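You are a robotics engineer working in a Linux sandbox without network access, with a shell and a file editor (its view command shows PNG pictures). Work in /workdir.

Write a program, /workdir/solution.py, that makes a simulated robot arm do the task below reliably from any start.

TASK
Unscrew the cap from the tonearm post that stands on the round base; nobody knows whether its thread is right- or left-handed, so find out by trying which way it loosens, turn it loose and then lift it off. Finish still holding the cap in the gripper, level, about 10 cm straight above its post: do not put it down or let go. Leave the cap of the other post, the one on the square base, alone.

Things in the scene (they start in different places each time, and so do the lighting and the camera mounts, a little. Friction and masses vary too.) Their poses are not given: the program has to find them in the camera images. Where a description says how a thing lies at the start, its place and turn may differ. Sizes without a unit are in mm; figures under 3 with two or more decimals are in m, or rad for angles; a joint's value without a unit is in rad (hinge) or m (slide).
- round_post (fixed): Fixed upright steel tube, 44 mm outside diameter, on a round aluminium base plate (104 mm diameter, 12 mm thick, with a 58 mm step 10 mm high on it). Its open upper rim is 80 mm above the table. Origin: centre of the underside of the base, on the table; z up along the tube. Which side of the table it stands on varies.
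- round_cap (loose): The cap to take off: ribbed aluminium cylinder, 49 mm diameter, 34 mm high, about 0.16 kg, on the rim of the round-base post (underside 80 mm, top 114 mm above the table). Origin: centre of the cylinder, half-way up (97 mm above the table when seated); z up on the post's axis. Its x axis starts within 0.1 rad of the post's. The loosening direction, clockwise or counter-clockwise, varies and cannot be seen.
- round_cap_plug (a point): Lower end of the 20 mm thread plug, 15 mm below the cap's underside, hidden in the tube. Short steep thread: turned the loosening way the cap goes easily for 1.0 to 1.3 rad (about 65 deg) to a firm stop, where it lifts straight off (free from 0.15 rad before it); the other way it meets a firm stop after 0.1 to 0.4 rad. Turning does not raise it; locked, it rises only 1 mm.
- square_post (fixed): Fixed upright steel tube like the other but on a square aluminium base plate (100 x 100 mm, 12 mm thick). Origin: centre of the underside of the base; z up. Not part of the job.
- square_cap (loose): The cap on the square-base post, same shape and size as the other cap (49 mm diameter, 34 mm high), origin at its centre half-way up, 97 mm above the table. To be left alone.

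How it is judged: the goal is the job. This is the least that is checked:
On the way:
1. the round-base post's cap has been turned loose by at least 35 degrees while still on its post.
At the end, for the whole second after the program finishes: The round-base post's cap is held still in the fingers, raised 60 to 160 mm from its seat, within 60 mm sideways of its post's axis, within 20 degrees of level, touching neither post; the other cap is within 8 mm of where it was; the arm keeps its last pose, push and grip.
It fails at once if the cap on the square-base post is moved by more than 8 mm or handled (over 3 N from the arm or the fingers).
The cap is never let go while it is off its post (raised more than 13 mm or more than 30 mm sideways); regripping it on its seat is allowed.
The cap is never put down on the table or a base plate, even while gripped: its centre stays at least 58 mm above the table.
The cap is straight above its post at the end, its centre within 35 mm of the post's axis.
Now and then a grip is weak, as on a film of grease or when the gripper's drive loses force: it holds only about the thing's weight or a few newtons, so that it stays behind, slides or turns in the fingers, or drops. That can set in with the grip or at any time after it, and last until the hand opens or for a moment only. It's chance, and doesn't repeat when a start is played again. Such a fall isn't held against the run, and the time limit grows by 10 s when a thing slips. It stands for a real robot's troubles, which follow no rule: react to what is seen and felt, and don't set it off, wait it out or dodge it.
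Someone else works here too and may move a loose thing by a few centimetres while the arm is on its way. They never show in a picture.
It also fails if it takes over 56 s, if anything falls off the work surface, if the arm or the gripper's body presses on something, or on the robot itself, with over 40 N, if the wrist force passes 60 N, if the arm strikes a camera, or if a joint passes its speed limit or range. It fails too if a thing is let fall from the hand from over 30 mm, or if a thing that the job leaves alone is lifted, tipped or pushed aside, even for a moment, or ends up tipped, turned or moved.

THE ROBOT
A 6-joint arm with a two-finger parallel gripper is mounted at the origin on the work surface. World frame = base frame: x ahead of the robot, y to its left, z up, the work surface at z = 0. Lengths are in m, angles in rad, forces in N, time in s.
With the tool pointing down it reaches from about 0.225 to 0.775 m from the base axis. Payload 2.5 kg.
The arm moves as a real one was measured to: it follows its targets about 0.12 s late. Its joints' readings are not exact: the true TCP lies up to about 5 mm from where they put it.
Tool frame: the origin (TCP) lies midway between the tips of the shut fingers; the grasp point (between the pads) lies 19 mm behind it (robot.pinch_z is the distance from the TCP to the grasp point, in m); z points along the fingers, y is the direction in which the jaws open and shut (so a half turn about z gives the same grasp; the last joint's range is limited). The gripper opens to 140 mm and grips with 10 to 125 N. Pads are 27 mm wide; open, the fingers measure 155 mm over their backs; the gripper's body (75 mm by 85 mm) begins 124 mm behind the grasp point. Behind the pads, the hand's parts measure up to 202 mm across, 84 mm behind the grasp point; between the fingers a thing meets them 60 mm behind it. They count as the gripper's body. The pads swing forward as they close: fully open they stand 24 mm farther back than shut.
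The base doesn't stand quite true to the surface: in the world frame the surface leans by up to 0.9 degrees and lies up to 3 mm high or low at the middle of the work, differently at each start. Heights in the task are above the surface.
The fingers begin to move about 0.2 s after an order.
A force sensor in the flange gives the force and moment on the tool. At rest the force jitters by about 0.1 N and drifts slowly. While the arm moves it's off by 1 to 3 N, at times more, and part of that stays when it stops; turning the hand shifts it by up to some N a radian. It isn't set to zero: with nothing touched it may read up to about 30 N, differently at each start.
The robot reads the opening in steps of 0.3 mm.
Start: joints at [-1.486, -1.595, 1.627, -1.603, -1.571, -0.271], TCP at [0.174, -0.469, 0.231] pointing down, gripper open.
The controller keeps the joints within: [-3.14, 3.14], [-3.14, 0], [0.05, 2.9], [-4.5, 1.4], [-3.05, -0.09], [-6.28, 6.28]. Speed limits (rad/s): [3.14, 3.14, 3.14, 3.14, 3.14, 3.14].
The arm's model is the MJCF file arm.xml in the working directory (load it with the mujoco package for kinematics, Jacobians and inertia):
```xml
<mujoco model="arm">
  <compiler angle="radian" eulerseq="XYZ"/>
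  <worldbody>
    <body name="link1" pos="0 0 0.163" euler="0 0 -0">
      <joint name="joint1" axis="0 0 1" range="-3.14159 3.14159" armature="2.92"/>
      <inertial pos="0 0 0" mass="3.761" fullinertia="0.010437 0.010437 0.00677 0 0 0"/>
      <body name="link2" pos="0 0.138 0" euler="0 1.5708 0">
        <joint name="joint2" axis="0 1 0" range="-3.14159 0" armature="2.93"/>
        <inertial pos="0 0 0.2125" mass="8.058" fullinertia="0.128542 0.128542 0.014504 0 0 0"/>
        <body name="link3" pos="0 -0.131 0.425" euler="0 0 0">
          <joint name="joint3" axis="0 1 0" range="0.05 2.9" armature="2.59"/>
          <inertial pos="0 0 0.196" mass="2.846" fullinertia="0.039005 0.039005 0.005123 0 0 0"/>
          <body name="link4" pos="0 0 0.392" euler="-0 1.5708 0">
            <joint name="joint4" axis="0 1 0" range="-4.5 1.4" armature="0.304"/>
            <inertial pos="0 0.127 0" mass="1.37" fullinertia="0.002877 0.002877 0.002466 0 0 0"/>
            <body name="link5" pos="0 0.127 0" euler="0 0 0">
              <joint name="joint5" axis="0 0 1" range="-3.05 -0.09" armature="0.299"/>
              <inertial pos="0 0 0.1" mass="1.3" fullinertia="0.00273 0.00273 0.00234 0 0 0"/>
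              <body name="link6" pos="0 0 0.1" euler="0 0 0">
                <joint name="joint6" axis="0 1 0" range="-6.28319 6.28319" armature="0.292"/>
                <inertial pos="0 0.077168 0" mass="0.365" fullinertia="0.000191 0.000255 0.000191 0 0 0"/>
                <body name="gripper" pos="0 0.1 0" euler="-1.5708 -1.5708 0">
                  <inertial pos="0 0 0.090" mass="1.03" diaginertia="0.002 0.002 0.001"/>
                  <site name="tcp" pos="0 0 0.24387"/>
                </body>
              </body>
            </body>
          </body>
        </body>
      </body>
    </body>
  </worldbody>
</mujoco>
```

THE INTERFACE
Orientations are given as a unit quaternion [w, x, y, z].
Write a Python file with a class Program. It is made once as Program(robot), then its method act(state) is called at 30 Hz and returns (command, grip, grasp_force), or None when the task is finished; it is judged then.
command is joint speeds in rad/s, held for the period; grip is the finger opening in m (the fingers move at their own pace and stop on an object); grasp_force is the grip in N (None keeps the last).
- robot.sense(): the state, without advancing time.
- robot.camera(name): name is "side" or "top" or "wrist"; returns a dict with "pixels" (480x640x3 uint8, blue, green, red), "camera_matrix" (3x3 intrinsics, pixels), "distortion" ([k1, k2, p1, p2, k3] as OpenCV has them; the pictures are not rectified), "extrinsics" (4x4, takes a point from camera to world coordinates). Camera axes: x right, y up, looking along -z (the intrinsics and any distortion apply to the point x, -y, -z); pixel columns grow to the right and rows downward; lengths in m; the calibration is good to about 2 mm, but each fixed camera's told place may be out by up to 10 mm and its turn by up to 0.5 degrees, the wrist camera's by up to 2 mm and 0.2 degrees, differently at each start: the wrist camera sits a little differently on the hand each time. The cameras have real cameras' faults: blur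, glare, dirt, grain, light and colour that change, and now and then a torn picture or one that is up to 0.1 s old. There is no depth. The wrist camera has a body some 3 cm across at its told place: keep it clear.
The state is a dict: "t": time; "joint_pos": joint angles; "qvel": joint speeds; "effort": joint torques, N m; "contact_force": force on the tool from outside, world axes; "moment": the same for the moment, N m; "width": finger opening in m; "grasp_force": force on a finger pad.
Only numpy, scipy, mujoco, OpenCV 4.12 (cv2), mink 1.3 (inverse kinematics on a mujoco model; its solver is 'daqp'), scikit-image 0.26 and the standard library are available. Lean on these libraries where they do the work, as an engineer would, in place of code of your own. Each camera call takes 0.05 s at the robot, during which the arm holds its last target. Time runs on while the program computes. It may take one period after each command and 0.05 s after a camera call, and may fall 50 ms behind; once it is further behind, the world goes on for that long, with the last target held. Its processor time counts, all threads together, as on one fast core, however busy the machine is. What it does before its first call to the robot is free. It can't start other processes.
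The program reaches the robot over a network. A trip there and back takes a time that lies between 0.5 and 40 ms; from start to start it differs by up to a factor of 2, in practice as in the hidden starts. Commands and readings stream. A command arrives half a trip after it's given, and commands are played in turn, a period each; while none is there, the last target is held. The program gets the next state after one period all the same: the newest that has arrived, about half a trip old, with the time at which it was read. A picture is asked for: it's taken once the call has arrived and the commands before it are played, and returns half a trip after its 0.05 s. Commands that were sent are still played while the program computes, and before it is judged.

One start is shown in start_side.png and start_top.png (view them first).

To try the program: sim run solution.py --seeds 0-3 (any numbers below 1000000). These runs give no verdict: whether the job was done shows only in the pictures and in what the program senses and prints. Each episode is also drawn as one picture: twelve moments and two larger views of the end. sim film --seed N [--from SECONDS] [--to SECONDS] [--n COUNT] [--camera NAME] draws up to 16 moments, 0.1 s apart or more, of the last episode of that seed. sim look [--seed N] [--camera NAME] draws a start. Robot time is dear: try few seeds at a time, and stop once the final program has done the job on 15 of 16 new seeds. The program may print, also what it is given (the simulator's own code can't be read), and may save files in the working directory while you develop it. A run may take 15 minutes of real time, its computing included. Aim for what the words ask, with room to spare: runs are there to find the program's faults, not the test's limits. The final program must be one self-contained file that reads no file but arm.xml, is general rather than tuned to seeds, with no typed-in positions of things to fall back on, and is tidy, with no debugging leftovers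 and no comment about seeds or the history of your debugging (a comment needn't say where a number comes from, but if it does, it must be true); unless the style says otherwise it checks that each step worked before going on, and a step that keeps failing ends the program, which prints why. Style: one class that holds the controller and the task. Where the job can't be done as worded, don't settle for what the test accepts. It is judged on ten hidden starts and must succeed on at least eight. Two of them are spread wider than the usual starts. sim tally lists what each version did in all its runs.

```bash
cd /workdir; ls -la; sim --help; cat arm.xml | head -5; nproc
```

View /workdir/start_side.png

View /workdir/start_top.png

```text
total 992
drwxr-xr-x  3 agent agent   4096 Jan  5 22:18 .
drwxr-xr-x 23 root  root    4096 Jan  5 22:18 ..
-rw-r--r--  1 agent agent   1910 Jan  1  1970 arm.xml
drwxr-xr-x  2 agent agent   4096 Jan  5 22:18 pics
-rw-r--r--  1 agent agent 672936 Jan  1  1970 start_side.png
-rw-r--r--  1 agent agent 320136 Jan  1  1970 start_top.png
usage: sim [-h] {run,look,film,tally} ...

positional arguments:
  {run,look,film,tally}

options:
  -h, --help            show this help message and exit
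<mujoco model="arm">
  <compiler angle="radian" eulerseq="XYZ"/>
  <worldbody>
    <body name="link1" pos="0 0 0.163" euler="0 0 -0">
      <joint name="joint1" axis="0 0 1" range="-3.14159 3.14159" armature="2.92"/>
4
```

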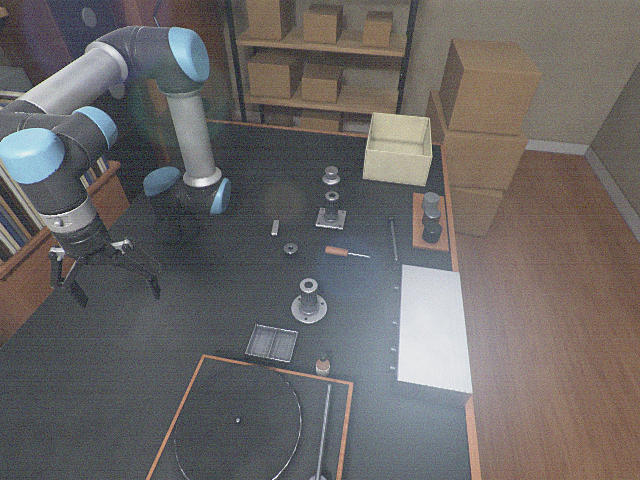

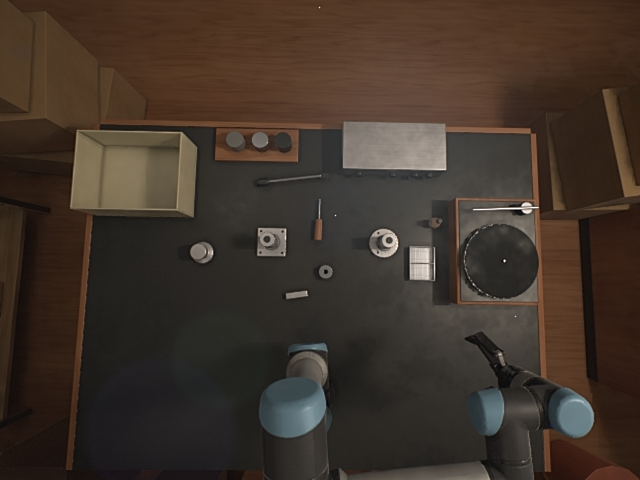

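```bash
cd /workdir; for c in run look film tally; do sim $c --help; done; sim look --seed 1; sim look --seed 2 --camera top;  sim look --seed 2 --camera wrist; ls pics; python -c "import matplotlib; print('mpl')"
```

```text
usage: sim run [-h] [--seeds SEEDS] [--film] program

positional arguments:
  program

options:
  -h, --help     show this help message and exit
  --seeds SEEDS
  --film
usage: sim look [-h] [--seed SEED] [--camera CAMERA]

options:
  -h, --help       show this help message and exit
  --seed SEED
  --camera CAMERA
usage: sim film [-h] [--seed SEED] [--from START] [--to STOP] [--n N]
                [--camera CAMERA]

options:
  -h, --help       show this help message and exit
  --seed SEED
  --from START
  --to STOP
  --n N
  --camera CAMERA
usage: sim tally [-h] [program]

positional arguments:
  program

options:
  -h, --help  show this help message and exit
picture: /workdir/pics/look_1.png
picture: /workdir/pics/look_2.png
picture: /workdir/pics/look_3.png
look_1.png
look_2.png
look_3.png
Traceback (most recent call last):
  File "<string>", line 1, in <module>
    import matplotlib; print('mpl')
    ^^^^^^^^^^^^^^^^^
ModuleNotFoundError: No module named 'matplotlib'
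```

View /workdir/pics/look_1.png

View /workdir/pics/look_2.png

View /workdir/pics/look_3.png

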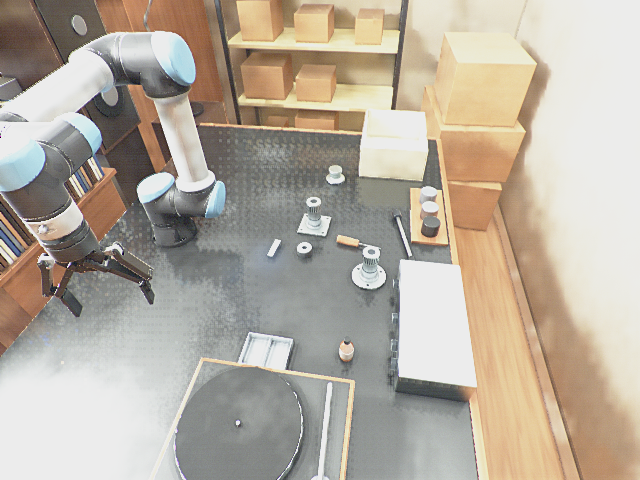

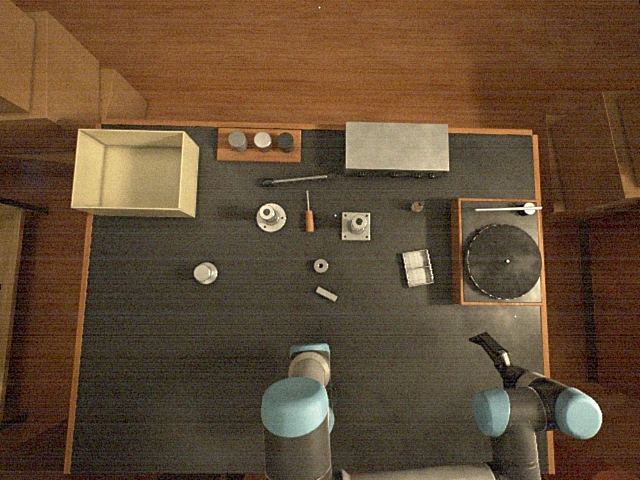

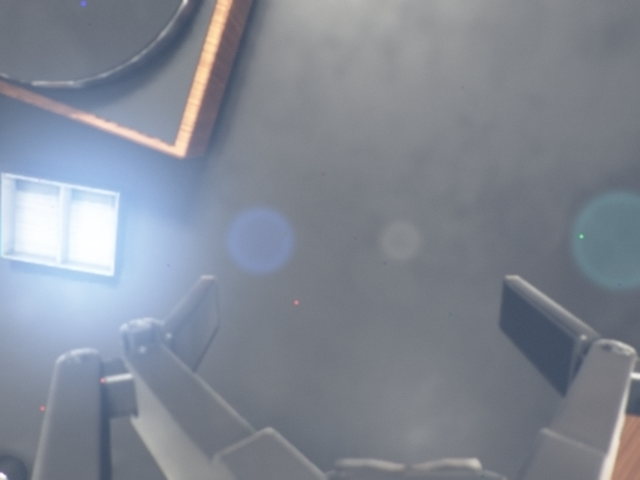

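```bash
cd /workdir; mkdir -p data; cat > grab.py <<'E'
import numpy as np, pickle, time, os
class Program:
    def __init__(s, robot):
        s.r=robot
    def act(s, st):
        d={n:s.r.camera(n) for n in ('top','side','wrist')}
        d['top2']=s.r.camera('top'); d['side2']=s.r.camera('side')
        d['st']=st
        fn='data/g_%d.pkl'%int(abs(d['top']['extrinsics'][0,3])*1e7)
        pickle.dump(d,open(fn,'wb'))
        np.set_printoptions(precision=4,suppress=True)
        print(fn, s.r.pinch_z, st, [a for a in dir(s.r) if a[0]!='_'])
        for n in ('top','side','wrist'):
            print(n,d[n]['camera_matrix'],d[n]['distortion'],d[n]['extrinsics'])
        return None
E
sim run grab.py --seeds 0-1; ls data pics
```

```text
seed 0: ran (1.56 s)
  peaks (forces smoothed over 0.04 s; joint_speed as a share of its limit): {'wrist_N': 0.02, 'joint_speed': 0.0}
  printed:
    data/g_4174012.pkl 0.0188 {'t': 0.0, 'joint_pos': array([-1.4863, -1.5945,  1.6272, -1.6035, -1.5708, -0.2713]), 'qvel': array([ 0.0007, -0.0006, -0.0011, -0.001 , -0.0011,  0.0003]), 'effort': array([ -0.1335, -22.2613, -23.7184,  -2.6512,  -0.0028,   0.0028]), 'contact_force': array([  5.9708,  10.9627, -18.3298]), 'moment': array([ 0.357 , -0.029 ,  0.1001]), 'grasp_force': 0.0, 'width': 0.139968} ['MotionError', 'camera', 'pinch_z', 'sense']
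    top [[348.2933   0.     329.14  ]
     [  0.     348.2933 239.0267]
     [  0.       0.       1.    ]] [0. 0. 0. 0. 0.] [[-0.0102  0.9945 -0.104   0.4174]
     [-0.9999 -0.0108 -0.0055 -0.0481]
     [-0.0066  0.1039  0.9946  1.223 ]
     [ 0.      0.      0.      1.    ]]
    side [[366.18   0.   321.49]
     [  0.   366.23 235.12]
     [  0.     0.     1.  ]] [-0.033   0.0374  0.0003 -0.0001 -0.013 ] [[ 0.9827 -0.1286  0.1336  0.6847]
     [ 0.1853  0.66   -0.728  -0.8664]
     [ 0.0054  0.7402  0.6724  0.8501]
     [ 0.      0.      0.      1.    ]]
    wrist [[432.4   0.  320.5]
     [  0.  432.2 239.9]
     [  0.    0.    1. ]] [-0.028   0.0185  0.      0.      0.    ] [[-0.9374  0.3387  0.0814  0.2183]
     [-0.3483 -0.9115 -0.2188 -0.5353]
     [ 0.0001 -0.2334  0.9724  0.4545]
     [ 0.      0.      0.      1.    ]]
seed 1: ran (1.55 s)
  peaks (forces smoothed over 0.04 s; joint_speed as a share of its limit): {'wrist_N': 0.03, 'joint_speed': 0.0}
  printed:
    data/g_4100253.pkl 0.0188 {'t': 0.0, 'joint_pos': array([-1.4863, -1.5945,  1.6272, -1.6035, -1.5708, -0.2713]), 'qvel': array([-0.0001,  0.0005, -0.0007, -0.0011,  0.0023,  0.0016]), 'effort': array([  0.2927, -22.6196, -23.6915,  -2.6342,   0.0292,   0.0064]), 'contact_force': array([  1.4907, -10.817 ,  -4.7365]), 'moment': array([0.0333, 0.0048, 0.017 ]), 'grasp_force': 0.0, 'width': 0.139968} ['MotionError', 'camera', 'pinch_z', 'sense']
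    top [[348.2933   0.     329.14  ]
     [  0.     348.2933 239.0267]
     [  0.       0.       1.    ]] [0. 0. 0. 0. 0.] [[-0.02    0.9946 -0.1016  0.41  ]
     [-0.9998 -0.0204 -0.0025 -0.0248]
     [-0.0046  0.1015  0.9948  1.2397]
     [ 0.      0.      0.      1.    ]]
    side [[366.18   0.   321.49]
     [  0.   366.23 235.12]
     [  0.     0.     1.  ]] [-0.033   0.0374  0.0003 -0.0001 -0.013 ] [[ 0.9866 -0.0848  0.1397  0.6949]
     [ 0.1596  0.6835 -0.7123 -0.8446]
     [-0.0351  0.725   0.6878  0.8678]
     [ 0.      0.      0.      1.    ]]
    wrist [[432.4   0.  320.5]
     [  0.  432.2 239.9]
     [  0.    0.    1. ]] [-0.028   0.0185  0.      0.      0.    ] [[-0.9374  0.3387  0.0814  0.2183]
     [-0.3483 -0.9115 -0.2188 -0.5353]
     [ 0.0001 -0.2334  0.9724  0.4545]
     [ 0.      0.      0.      1.    ]]
2 run
data:
g_4100253.pkl
g_4174012.pkl

pics:
look_1.png
look_2.png
look_3.png
```

```bash
cd /workdir; cat > t1.py <<'E'
import numpy as np, pickle, mujoco, cv2, glob
np.set_printoptions(precision=4,suppress=True)
m=mujoco.MjModel.from_xml_path('arm.xml'); d=mujoco.MjData(m)
ims=[]
for f in sorted(glob.glob('data/g_*')):
    D=pickle.load(open(f,'rb'))
    d.qpos[:]=D['st']['joint_pos']; mujoco.mj_kinematics(m,d)
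    T=np.eye(4); T[:3,:3]=d.site_xmat[0].reshape(3,3); T[:3,3]=d.site_xpos[0]
    print(T, '\n', np.linalg.inv(T)@D['wrist']['extrinsics'])
    row=[]
    for n in ('top','side'):
        c=D[n]
        X,Y=np.meshgrid(np.arange(.85,.15,-.001),np.arange(.45,-.45,-.001),indexing='ij')
        P=np.stack([X,Y,0*X+.012],-1).reshape(-1,3)
        E=c['extrinsics']; p=(P-E[:3,3])@E[:3,:3]*[1,-1,-1]
        uv=cv2.projectPoints(p,np.zeros(3),np.zeros(3),c['camera_matrix'],np.array(c['distortion']))[0].reshape(*X.shape,2).astype('f4')
        row.append(cv2.remap(c['pixels'],uv,None,cv2.INTER_CUBIC))
    ims.append(np.hstack(row))
cv2.imwrite('pics/t.png',np.vstack(ims))
E
python t1.py
```

View /workdir/pics/t.png

```text
[[ 0.3483 -0.9374 -0.      0.1742]
 [-0.9374 -0.3483  0.     -0.4687]
 [-0.      0.     -1.      0.2312]
 [ 0.      0.      0.      1.    ]] 
 [[-0.0001  0.9724  0.2334  0.0778]
 [ 1.      0.0001 -0.     -0.0182]
 [-0.0001  0.2334 -0.9724 -0.2233]
 [ 0.      0.      0.      1.    ]]
[[ 0.3483 -0.9374 -0.      0.1742]
 [-0.9374 -0.3483  0.     -0.4687]
 [-0.      0.     -1.      0.2312]
 [ 0.      0.      0.      1.    ]] 
 [[-0.0001  0.9724  0.2334  0.0778]
 [ 1.      0.0001 -0.     -0.0182]
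 [-0.0001  0.2334 -0.9724 -0.2233]
 [ 0.      0.      0.      1.    ]]
```

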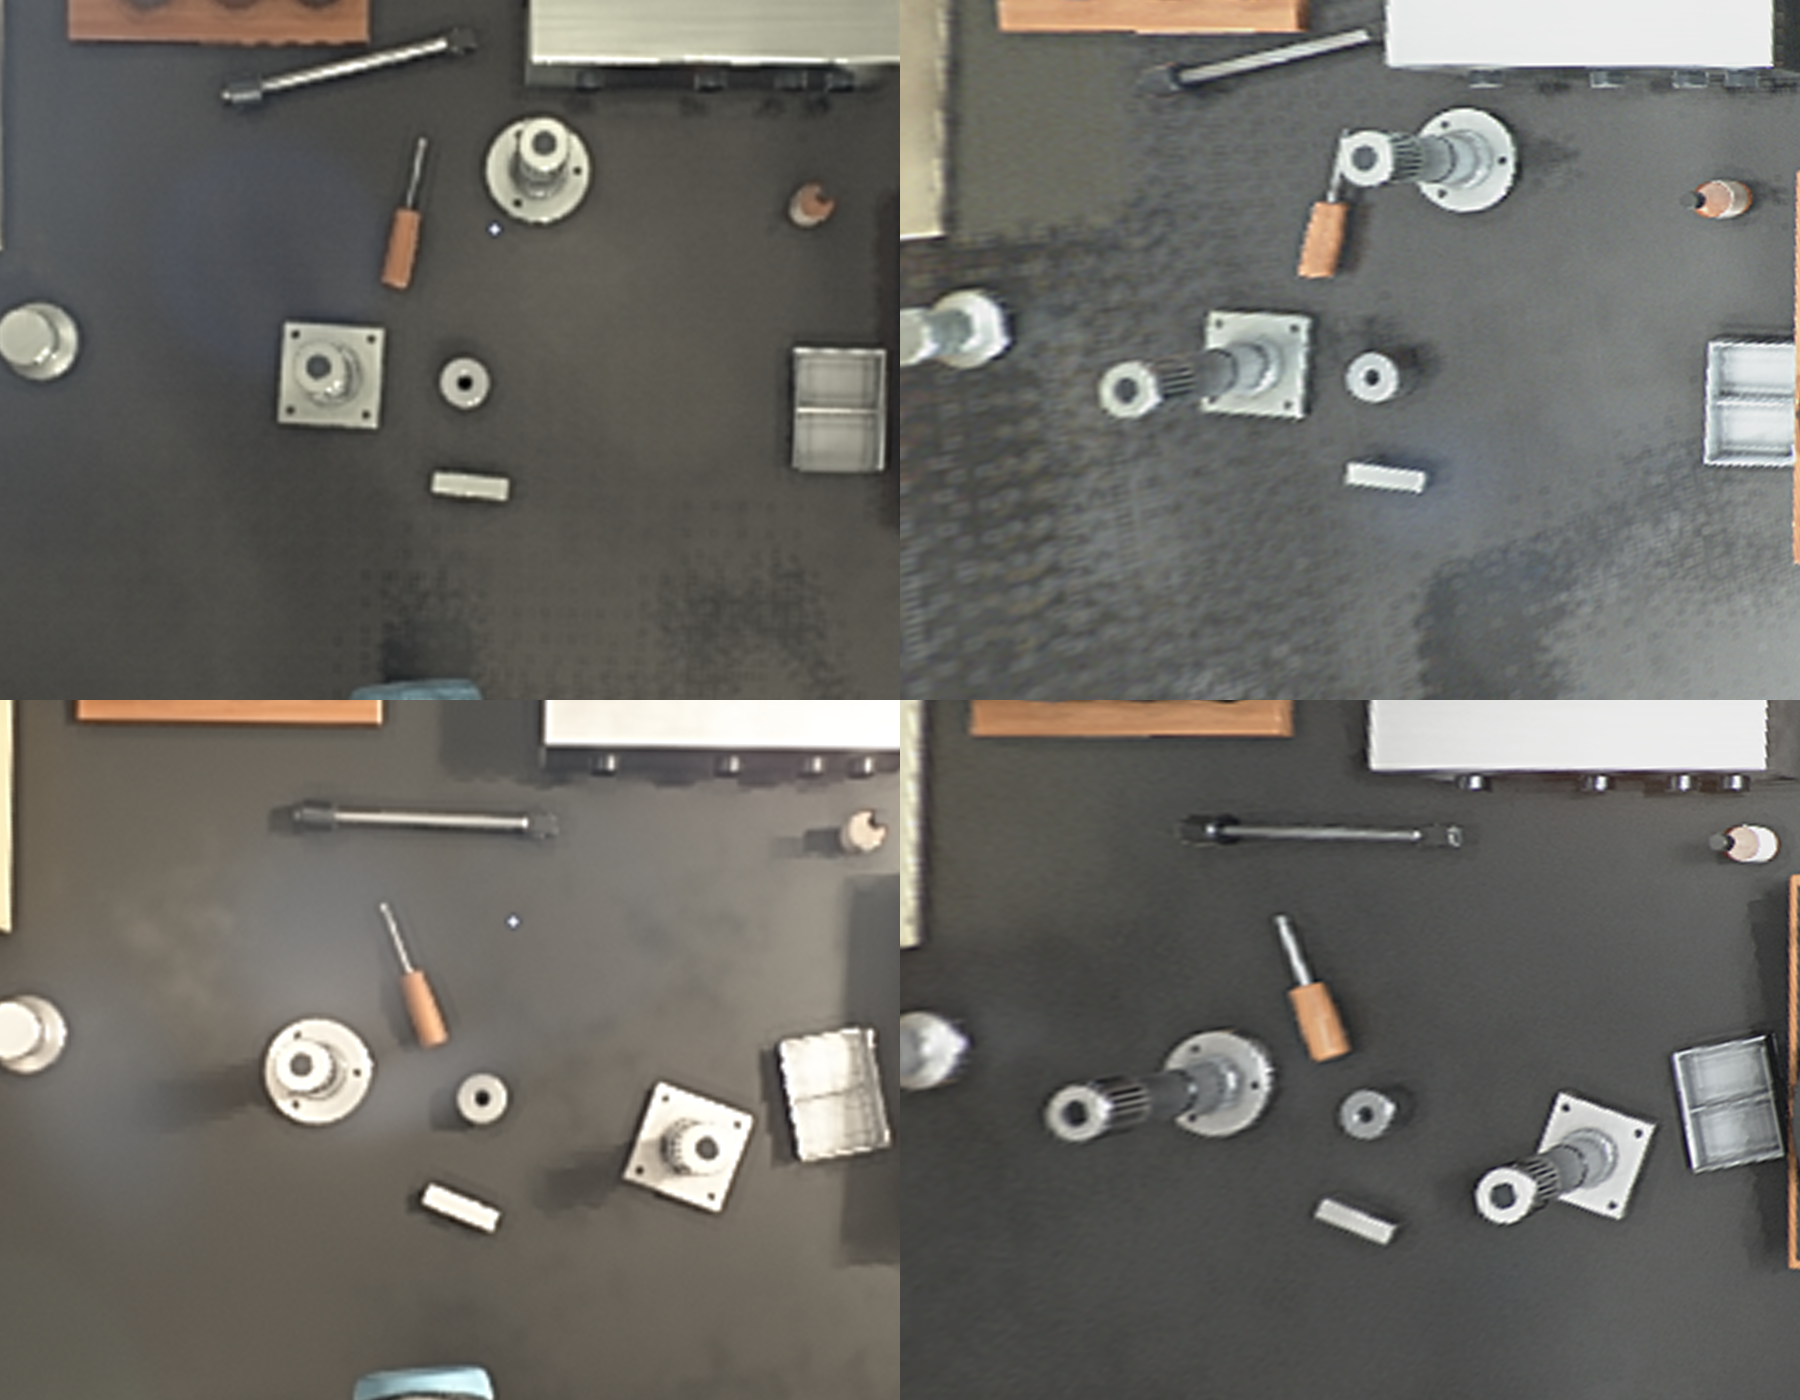

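```bash
cd /workdir; cat > probe.py <<'E'
import cv2, mujoco, numpy as np, pickle
from scipy.spatial.transform import Rotation
DT=1/30
class Program:
    def __init__(s, robot):
        cv2.setNumThreads(1)
        s.robot=robot
        s.model=mujoco.MjModel.from_xml_path('arm.xml'); s.data=mujoco.MjData(s.model)
        s.grip=.14; s.force=20; s.steps=s.task(); s.log=[]; s.pics=[]
    def act(s,st):
        s.state=st
        q=next(s.steps,None)
        if q is None:
            pickle.dump((s.log,s.pics),open('data/p_%s.pkl'%s.id,'wb')); print(s.id); return None
        v=(q-s.q)/DT; s.q=q
        s.log.append(dict(st,q=q))
        return v,s.grip,s.force
    def fk(s,q):
        s.data.qpos[:]=q; mujoco.mj_kinematics(s.model,s.data); mujoco.mj_comPos(s.model,s.data)
        return s.data.site_xpos[0].copy(), s.data.site_xmat[0].reshape(3,3).copy()
    def ik(s,pose):
        R=Rotation.from_euler('xz',[np.pi,pose[3]]).as_matrix(); q=s.q.copy(); J=np.zeros((6,6))
        for _ in range(60):
            p,r=s.fk(q); e=np.r_[pose[:3]-p,Rotation.from_matrix(R@r.T).as_rotvec()]
            if np.linalg.norm(e)<1e-6: break
            mujoco.mj_jacSite(s.model,s.data,J[:3],J[3:],0)
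            dq=np.linalg.solve(J,e); q+=dq*min(1,.2/abs(dq).max())
        return q
    def move(s,pose,T,joint=False):
        pose=np.array(pose); a=s.q.copy() if joint else s.pose.copy(); b=s.ik(pose) if joint else pose
        for u in np.linspace(0,1,int(T/DT)+1)[1:]:
            x=a+(b-a)*u**3*(10-15*u+6*u*u)
            yield x if joint else s.ik(x)
        s.pose=pose
    def wait(s,T):
        for _ in range(int(T/DT)): yield s.q
    def rect(s,c,ctr,half,res,z):
        g=np.arange(-half,half+res/2,res); X,Y=np.meshgrid(ctr[0]+g,ctr[1]+g)
        E=c['extrinsics']; Rm=np.diag([1,-1,-1.])@E[:3,:3].T
        H=Rm@np.array([[res,0,ctr[0]-half-E[0,3]],[0,res,ctr[1]-half-E[1,3]],[0,0,z-E[2,3]]])
        m=cv2.initUndistortRectifyMap(c['camera_matrix'],np.array(c['distortion']),np.linalg.inv(H),np.eye(3),X.shape,cv2.CV_32FC1)
        return cv2.remap(cv2.cvtColor(c['pixels'],cv2.COLOR_BGR2GRAY).astype('f4'),*m,cv2.INTER_LINEAR,borderMode=cv2.BORDER_REPLICATE)
    def score(s,im,r):
        im=cv2.GaussianBlur(im,(0,0),1.2); gx=cv2.Sobel(im,-1,1,0)/8; gy=cv2.Sobel(im,-1,0,1)/8
        mg=np.hypot(gx,gy); mg+=2*np.median(mg)+.5
        n=int(r+4); y,x=np.mgrid[-n:n+1,-n:n+1]; d=np.hypot(x,y)+1e-9; w=np.exp(-.5*(d-r)**2); w/=w.sum()
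        return -cv2.filter2D(gx/mg,-1,w*x/d)-cv2.filter2D(gy/mg,-1,w*y/d)
    def pic(s,n):
        c=s.robot.camera(n); s.pics.append(dict(c,name=n,t=s.state['t'])); return c
    def task(s):
        s.q=np.array(s.state['joint_pos'])
        c=s.pic('top'); s.id=int(c['extrinsics'][0,3]*1e7); s.pic('side')
        sc=s.score(s.rect(c,(.3,0),.6,.003,.012),.052/.003)
        out=[]
        for k in range(3):
            _,v,_,l=cv2.minMaxLoc(sc); out.append((v,np.array(l)*.003+[-.3,-.6])); cv2.circle(sc,l,20,0,-1)
        print(out); xy=out[0][1]
        yaw=np.arctan2(xy[1],xy[0]); R=Rotation.from_euler('xz',[np.pi,yaw]).as_matrix()
        off=(R@[.078,-.018,0])[:2]
        yield from s.move([*(xy-off),.19,yaw],2.5,True)
        yield from s.wait(.5); s.pic('wrist'); s.pic('wrist')
        s.grip=.09
        yield from s.move([*xy,.135,yaw],1.)
        yield from s.wait(.5); s.pic('wrist'); s.pic('wrist')
        print(s.fk(s.state['joint_pos'])[0]-s.pose[:3])
E
sim run probe.py --seeds 2-5; cat > t2.py <<'E'
import pickle,glob,cv2,numpy as np
rows=[]
for f in sorted(glob.glob('data/p_*')):
    L,P=pickle.load(open(f,'rb')); rows.append(np.hstack([P[2]['pixels'],P[4]['pixels']]))
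cv2.imwrite('pics/t.png',np.vstack(rows))
E
python t2.py
```

View /workdir/pics/t.png

```text
seed 2: ran (6.11 s)
  peaks (forces smoothed over 0.04 s; joint_speed as a share of its limit): {'wrist_N': 1.06, 'joint_speed': 0.35}
  printed:
    [(0.86980140209198, array([0.624, 0.171])), (0.6127554178237915, array([ 0.597, -0.135])), (0.5335294604301453, array([ 0.45 , -0.357]))]
    [ 2.03167226e-06 -1.92745283e-06 -3.78972041e-06]
    4062754
seed 3: ran (6.11 s)
  peaks (forces smoothed over 0.04 s; joint_speed as a share of its limit): {'wrist_N': 0.72, 'joint_speed': 0.18}
  printed:
    [(0.9118181467056274, array([ 0.576, -0.3  ])), (0.7244890332221985, array([0.501, 0.06 ])), (0.644050121307373, array([ 0.45 , -0.417]))]
    [-2.01798853e-06 -3.57345381e-06 -3.51529415e-06]
    4035806
seed 4: ran (6.11 s)
  peaks (forces smoothed over 0.04 s; joint_speed as a share of its limit): {'wrist_N': 0.91, 'joint_speed': 0.34}
  printed:
    [(0.9433131217956543, array([0.543, 0.141])), (0.7058478593826294, array([ 0.411, -0.183])), (0.6608477830886841, array([-0.063,  0.036]))]
    [-5.18216640e-08 -1.38159786e-06 -1.91269033e-06]
    4074568
seed 5: ran (6.11 s)
  peaks (forces smoothed over 0.04 s; joint_speed as a share of its limit): {'wrist_N': 1.04, 'joint_speed': 0.38}
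  printed:
    [(0.8990481495857239, array([0.492, 0.24 ])), (0.6783221960067749, array([ 0.504, -0.222])), (0.5630428791046143, array([ 0.441, -0.384]))]
    [-1.27649123e-06  1.50738985e-06 -6.76652498e-07]
    4070011
seed 2 drawn, picture: /workdir/pics/film_6_2.png
seed 3 drawn, picture: /workdir/pics/film_6_3.png
seed 4 drawn, picture: /workdir/pics/film_6_4.png
seed 5 drawn, picture: /workdir/pics/film_6_5.png
4 run
```

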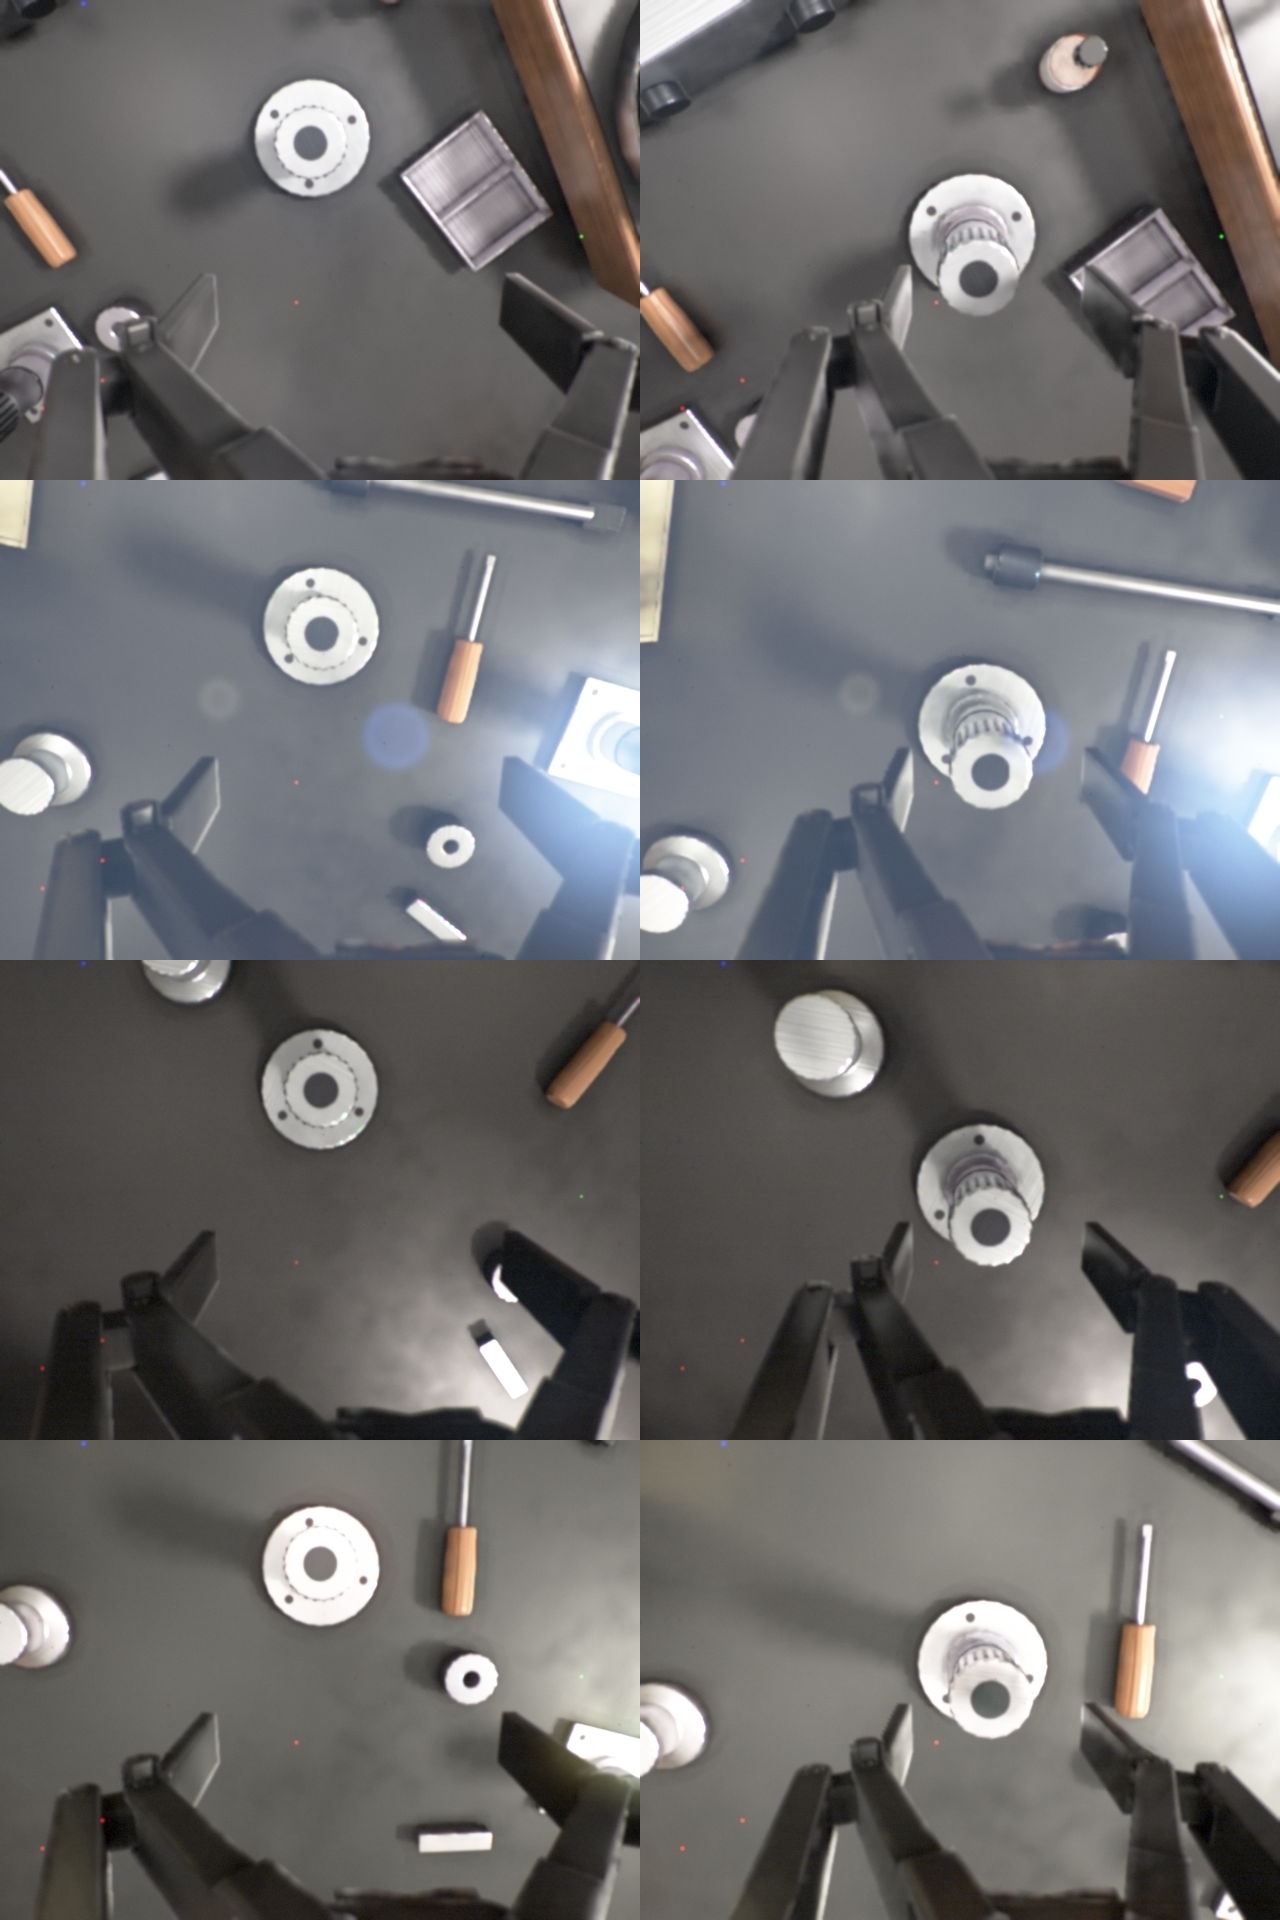

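```bash
cd /workdir; cat > t3.py <<'E'
import pickle,glob,cv2,numpy as np
from probe import Program
np.set_printoptions(precision=4,suppress=True)
s=Program(None)
for f in sorted(glob.glob('data/p_*')):
    L,P=pickle.load(open(f,'rb')); xy=s.fk(L[-1]['q'])[0][:2]
    A=0;b=0
    for c in P[2:]:
        im=s.rect(c,xy,.04,.0004,.114)
        best=max((cv2.minMaxLoc(-s.score(im,r/.4))[1::2]+(r,) for r in np.arange(9,13,.25)))
        p=np.r_[np.array(best[1])*.0004+xy-.04,.114]
        prof=cv2.warpPolar(im,(50,90),best[1],50,cv2.INTER_LINEAR).mean(0)
        print(round(best[0],2),best[2],(np.argmax(np.diff(prof))+.5)*.4,p)
        o=c['extrinsics'][:3,3]; d=(p-o)/np.linalg.norm(p-o); M=np.eye(3)-np.outer(d,d); A=A+M; b=b+M@o
    print('tri',np.linalg.solve(A,b))
    F=np.array([np.r_[l['contact_force'],l['moment']] for l in L]); print((F-F[0])[::20])
    print(np.diff([l['t'] for l in L]).round(3)[[0,1,2,3,50,88,89,90,91,92]])
E
python t3.py
python - <<'E'
s=open('/workdir/probe.py').read()
s=s.replace("data/p_","data/q_")
s+='''        def spot():
            c=s.pic('wrist'); im=s.rect(c,xy,.04,.0004,.114)
            l=cv2.minMaxLoc(-s.score(im,11/.4))[3]; return np.array(l)*.0004+xy-.04
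        a=spot()
        yield from s.move([*xy,.135,yaw+1.5],1.4)
        yield from s.wait(.4); b=spot()
        Rz=Rotation.from_euler('z',1.5).as_matrix()[:2,:2]
        bias=np.linalg.solve(Rz-np.eye(2),b-a); c=a-bias; print(a,b,bias,c)
        yield from s.move([*c,.135,yaw],1.4)
        yield from s.move([*c,.072,yaw],1.2)
        yield from s.wait(.4)
        W=lambda: np.r_[s.state['contact_force'],s.state['moment']]
        w0=W(); s.force=15; s.grip=0.03
        yield from s.wait(1.5); s.pic('wrist'); s.force=40
        yield from s.wait(.7)
        for sg in (1,-1):
            for k in range(170):
                w=W()-w0
                if -sg*w[5]>.5 or np.linalg.norm(w[:3])>35: break
                s.pose[3]+=sg*.35*DT
                yield s.ik(s.pose)
            yield from s.wait(.5); s.pic('wrist')
        for d in ([.001,0,0,.08],[-.001,.001,0,0],[0,-.001,0,0],[0,0,.003,0]):
            yield from s.move(s.pose+d,.5); yield from s.wait(.5)
'''
open('/workdir/probe2.py','w').write(s)
E
sim run probe2.py --seeds 6-7
cat > plot.py <<'E'
import pickle,sys,cv2,numpy as np
from probe import Program
s=Program(None); cols=[]
for f in sys.argv[1:]:
    L,P=pickle.load(open(f,'rb')); t=np.array([l['t'] for l in L])
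    F=np.array([np.r_[l['contact_force'],l['moment']] for l in L]); F-=F[0]
    fk=[s.fk(l['joint_pos']) for l in L]; p=np.array([a for a,_ in fk])*1e3
    ch={'F':F[:,:3],'Mxy':F[:,3:5],'Mz':F[:,5:],'yaw':np.array([[np.arctan2(r[1,0],r[0,0])] for _,r in fk]),'z':p[:,2:],'xy':np.clip(p[:,:2]-p[-1,:2],-5,5),'width':np.clip([[l['width']*1e3] for l in L],40,56),'grasp':np.array([[l['grasp_force']] for l in L])}
    W=1800//len(sys.argv[1:]);H=150; rows=[]
    for n,y in ch.items():
        im=np.full((H,W,3),255,'u1'); lo,hi=y.min(),y.max()+1e-9
        for k in range(int(t[-1])+1):
            x=int(k/t[-1]*W); cv2.line(im,(x,0),(x,H),(225,)*3)
            if k%2==0: cv2.putText(im,str(k),(x,H-3),0,.35,(90,)*3)
        y0=int(H-5-(0-lo)/(hi-lo)*(H-10)); cv2.line(im,(0,y0),(W,y0),(200,)*3)
        for j in range(y.shape[1]):
            cv2.polylines(im,[np.c_[t/t[-1]*W,H-5-(y[:,j]-lo)/(hi-lo)*(H-10)].astype('i4')],False,[(0,0,220),(0,150,0),(220,0,0)][j])
        cv2.putText(im,'%s %.2f..%.2f'%(n,lo,hi),(5,15),0,.5,(0,0,0)); im[-1]=0; im[:,-1]=0; rows.append(im)
    cols.append(np.vstack(rows))
cv2.imwrite('pics/plot.png',np.hstack(cols))
E
python plot.py data/q_*
```

View /workdir/pics/plot.png

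```text
0.9 11.25 11.4 [ 0.5752 -0.2916  0.114 ]
0.9 11.25 11.4 [ 0.5752 -0.2916  0.114 ]
0.86 11.5 11.4 [ 0.5752 -0.2908  0.114 ]
0.86 11.5 11.4 [ 0.5752 -0.2908  0.114 ]
tri [ 0.5753 -0.2912  0.1147]
[[ 0.      0.      0.      0.      0.      0.    ]
 [-1.5075 -0.3117 -1.5182  0.002   0.082  -0.0125]
 [-0.1827 -0.0518  0.4711 -0.0203 -0.0049 -0.0151]
 [-2.5672 -0.3064 -0.7739  0.0351 -0.0518 -0.0316]
 [-2.3126 -0.2186 -1.0093  0.0234  0.0217 -0.0271]
 [-2.3731  0.3858 -0.338   0.0404  0.0684 -0.0305]
 [-0.3895  0.3006 -0.7555  0.0086 -0.0581 -0.0312]]
[0.133 0.033 0.033 0.033 0.033 0.033 0.033 0.133 0.033 0.033]
0.89 11.5 11.4 [0.6128 0.1678 0.114 ]
0.89 11.5 11.4 [0.6128 0.1678 0.114 ]
0.85 11.5 11.8 [0.6116 0.1678 0.114 ]
0.85 11.5 11.8 [0.6116 0.1678 0.114 ]
tri [0.6128 0.1681 0.1171]
[[ 0.      0.      0.      0.      0.      0.    ]
 [-0.8387 -1.8437 -0.8211 -0.0476  0.1039 -0.0004]
 [ 1.3124 -0.4204 -1.9794  0.0613  0.0015 -0.032 ]
 [ 0.2842  3.4038 -0.7816  0.3206  0.1771 -0.0689]
 [-0.3498  2.1246  0.632   0.1779  0.2694 -0.0659]
 [-0.4792  2.1771  0.4504  0.1285  0.3142 -0.084 ]
 [-1.5141  3.0942  0.4943  0.1769  0.1914 -0.09  ]]
[0.133 0.033 0.033 0.033 0.033 0.033 0.033 0.133 0.033 0.033]
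0.88 11.75 11.4 [0.4956 0.242  0.114 ]
0.88 11.75 11.4 [0.4956 0.242  0.114 ]
0.9 11.75 11.8 [0.494 0.242 0.114]
0.9 11.75 11.8 [0.494 0.242 0.114]
tri [0.4952 0.2424 0.1178]
[[ 0.      0.      0.      0.      0.      0.    ]
 [-1.3318 -1.2513 -0.8155 -0.1259  0.135   0.058 ]
 [-1.1718 -3.1244 -0.1278 -0.1804 -0.0731  0.4926]
 [-1.3135 -5.0448  1.0358 -0.1483  0.0357  0.971 ]
 [-1.5822 -6.3931 -0.0892 -0.3332 -0.0338  1.0597]
 [-3.0057 -6.0407  0.0313 -0.3175  0.0591  1.0344]
 [-2.1984 -5.7046 -0.1404 -0.2515 -0.0481  1.0386]]
[0.133 0.033 0.033 0.033 0.033 0.033 0.033 0.133 0.033 0.033]
0.93 11.25 11.4 [0.5506 0.1438 0.114 ]
0.93 11.25 11.4 [0.5506 0.1438 0.114 ]
0.92 11.5 11.8 [0.5498 0.1438 0.114 ]
0.92 11.5 11.8 [0.5498 0.1438 0.114 ]
tri [0.5505 0.1439 0.1162]
[[ 0.      0.      0.      0.      0.      0.    ]
 [-0.4552 -0.4426  0.419  -0.1018  0.0667 -0.0233]
 [ 5.8792 -1.4541  0.1345 -0.0817 -0.1981 -0.098 ]
 [ 5.4047 -1.4129  0.9053  0.146  -0.1926 -0.1448]
 [ 6.0828 -1.0648  0.2382  0.0431 -0.1845 -0.161 ]
 [ 6.0816 -0.9698  0.7508  0.0007 -0.1341 -0.1616]
 [ 7.1341 -1.4849 -0.3157  0.046  -0.2644 -0.1499]]
[0.133 0.033 0.033 0.033 0.033 0.033 0.033 0.133 0.033 0.033]
seed 6: ran (26.29 s)
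  peaks (forces smoothed over 0.04 s; joint_speed as a share of its limit): {'wrist_N': 17.82, 'joint_speed': 0.62}
  printed:
    [(0.8645471334457397, array([0.606, 0.195])), (0.6758033633232117, array([ 0.501, -0.093])), (0.5682030916213989, array([ 0.453, -0.366]))]
    [1.46314797e-06 2.36666780e-06 3.35425740e-06]
    [0.6112 0.1974] [0.6148 0.1978] [-0.00158531 -0.00213217] [0.61278531 0.19953217]
    4452710
seed 7: ran (23.16 s)
  peaks (forces smoothed over 0.04 s; joint_speed as a share of its limit): {'wrist_N': 13.69, 'joint_speed': 0.62}
  printed:
    [(0.927924633026123, array([ 0.411, -0.12 ])), (0.6903356909751892, array([0.468, 0.291])), (0.6132804155349731, array([ 0.384, -0.405]))]
    [-1.27127795e-06 -7.77398477e-07 -9.51597084e-07]
    [ 0.4102 -0.1188] [ 0.4114 -0.1196] [-0.00102937 -0.00024406] [ 0.41122937 -0.11855594]
    3818236
seed 6 drawn, picture: /workdir/pics/film_8_6.png
seed 7 drawn, picture: /workdir/pics/film_8_7.png
2 run
```

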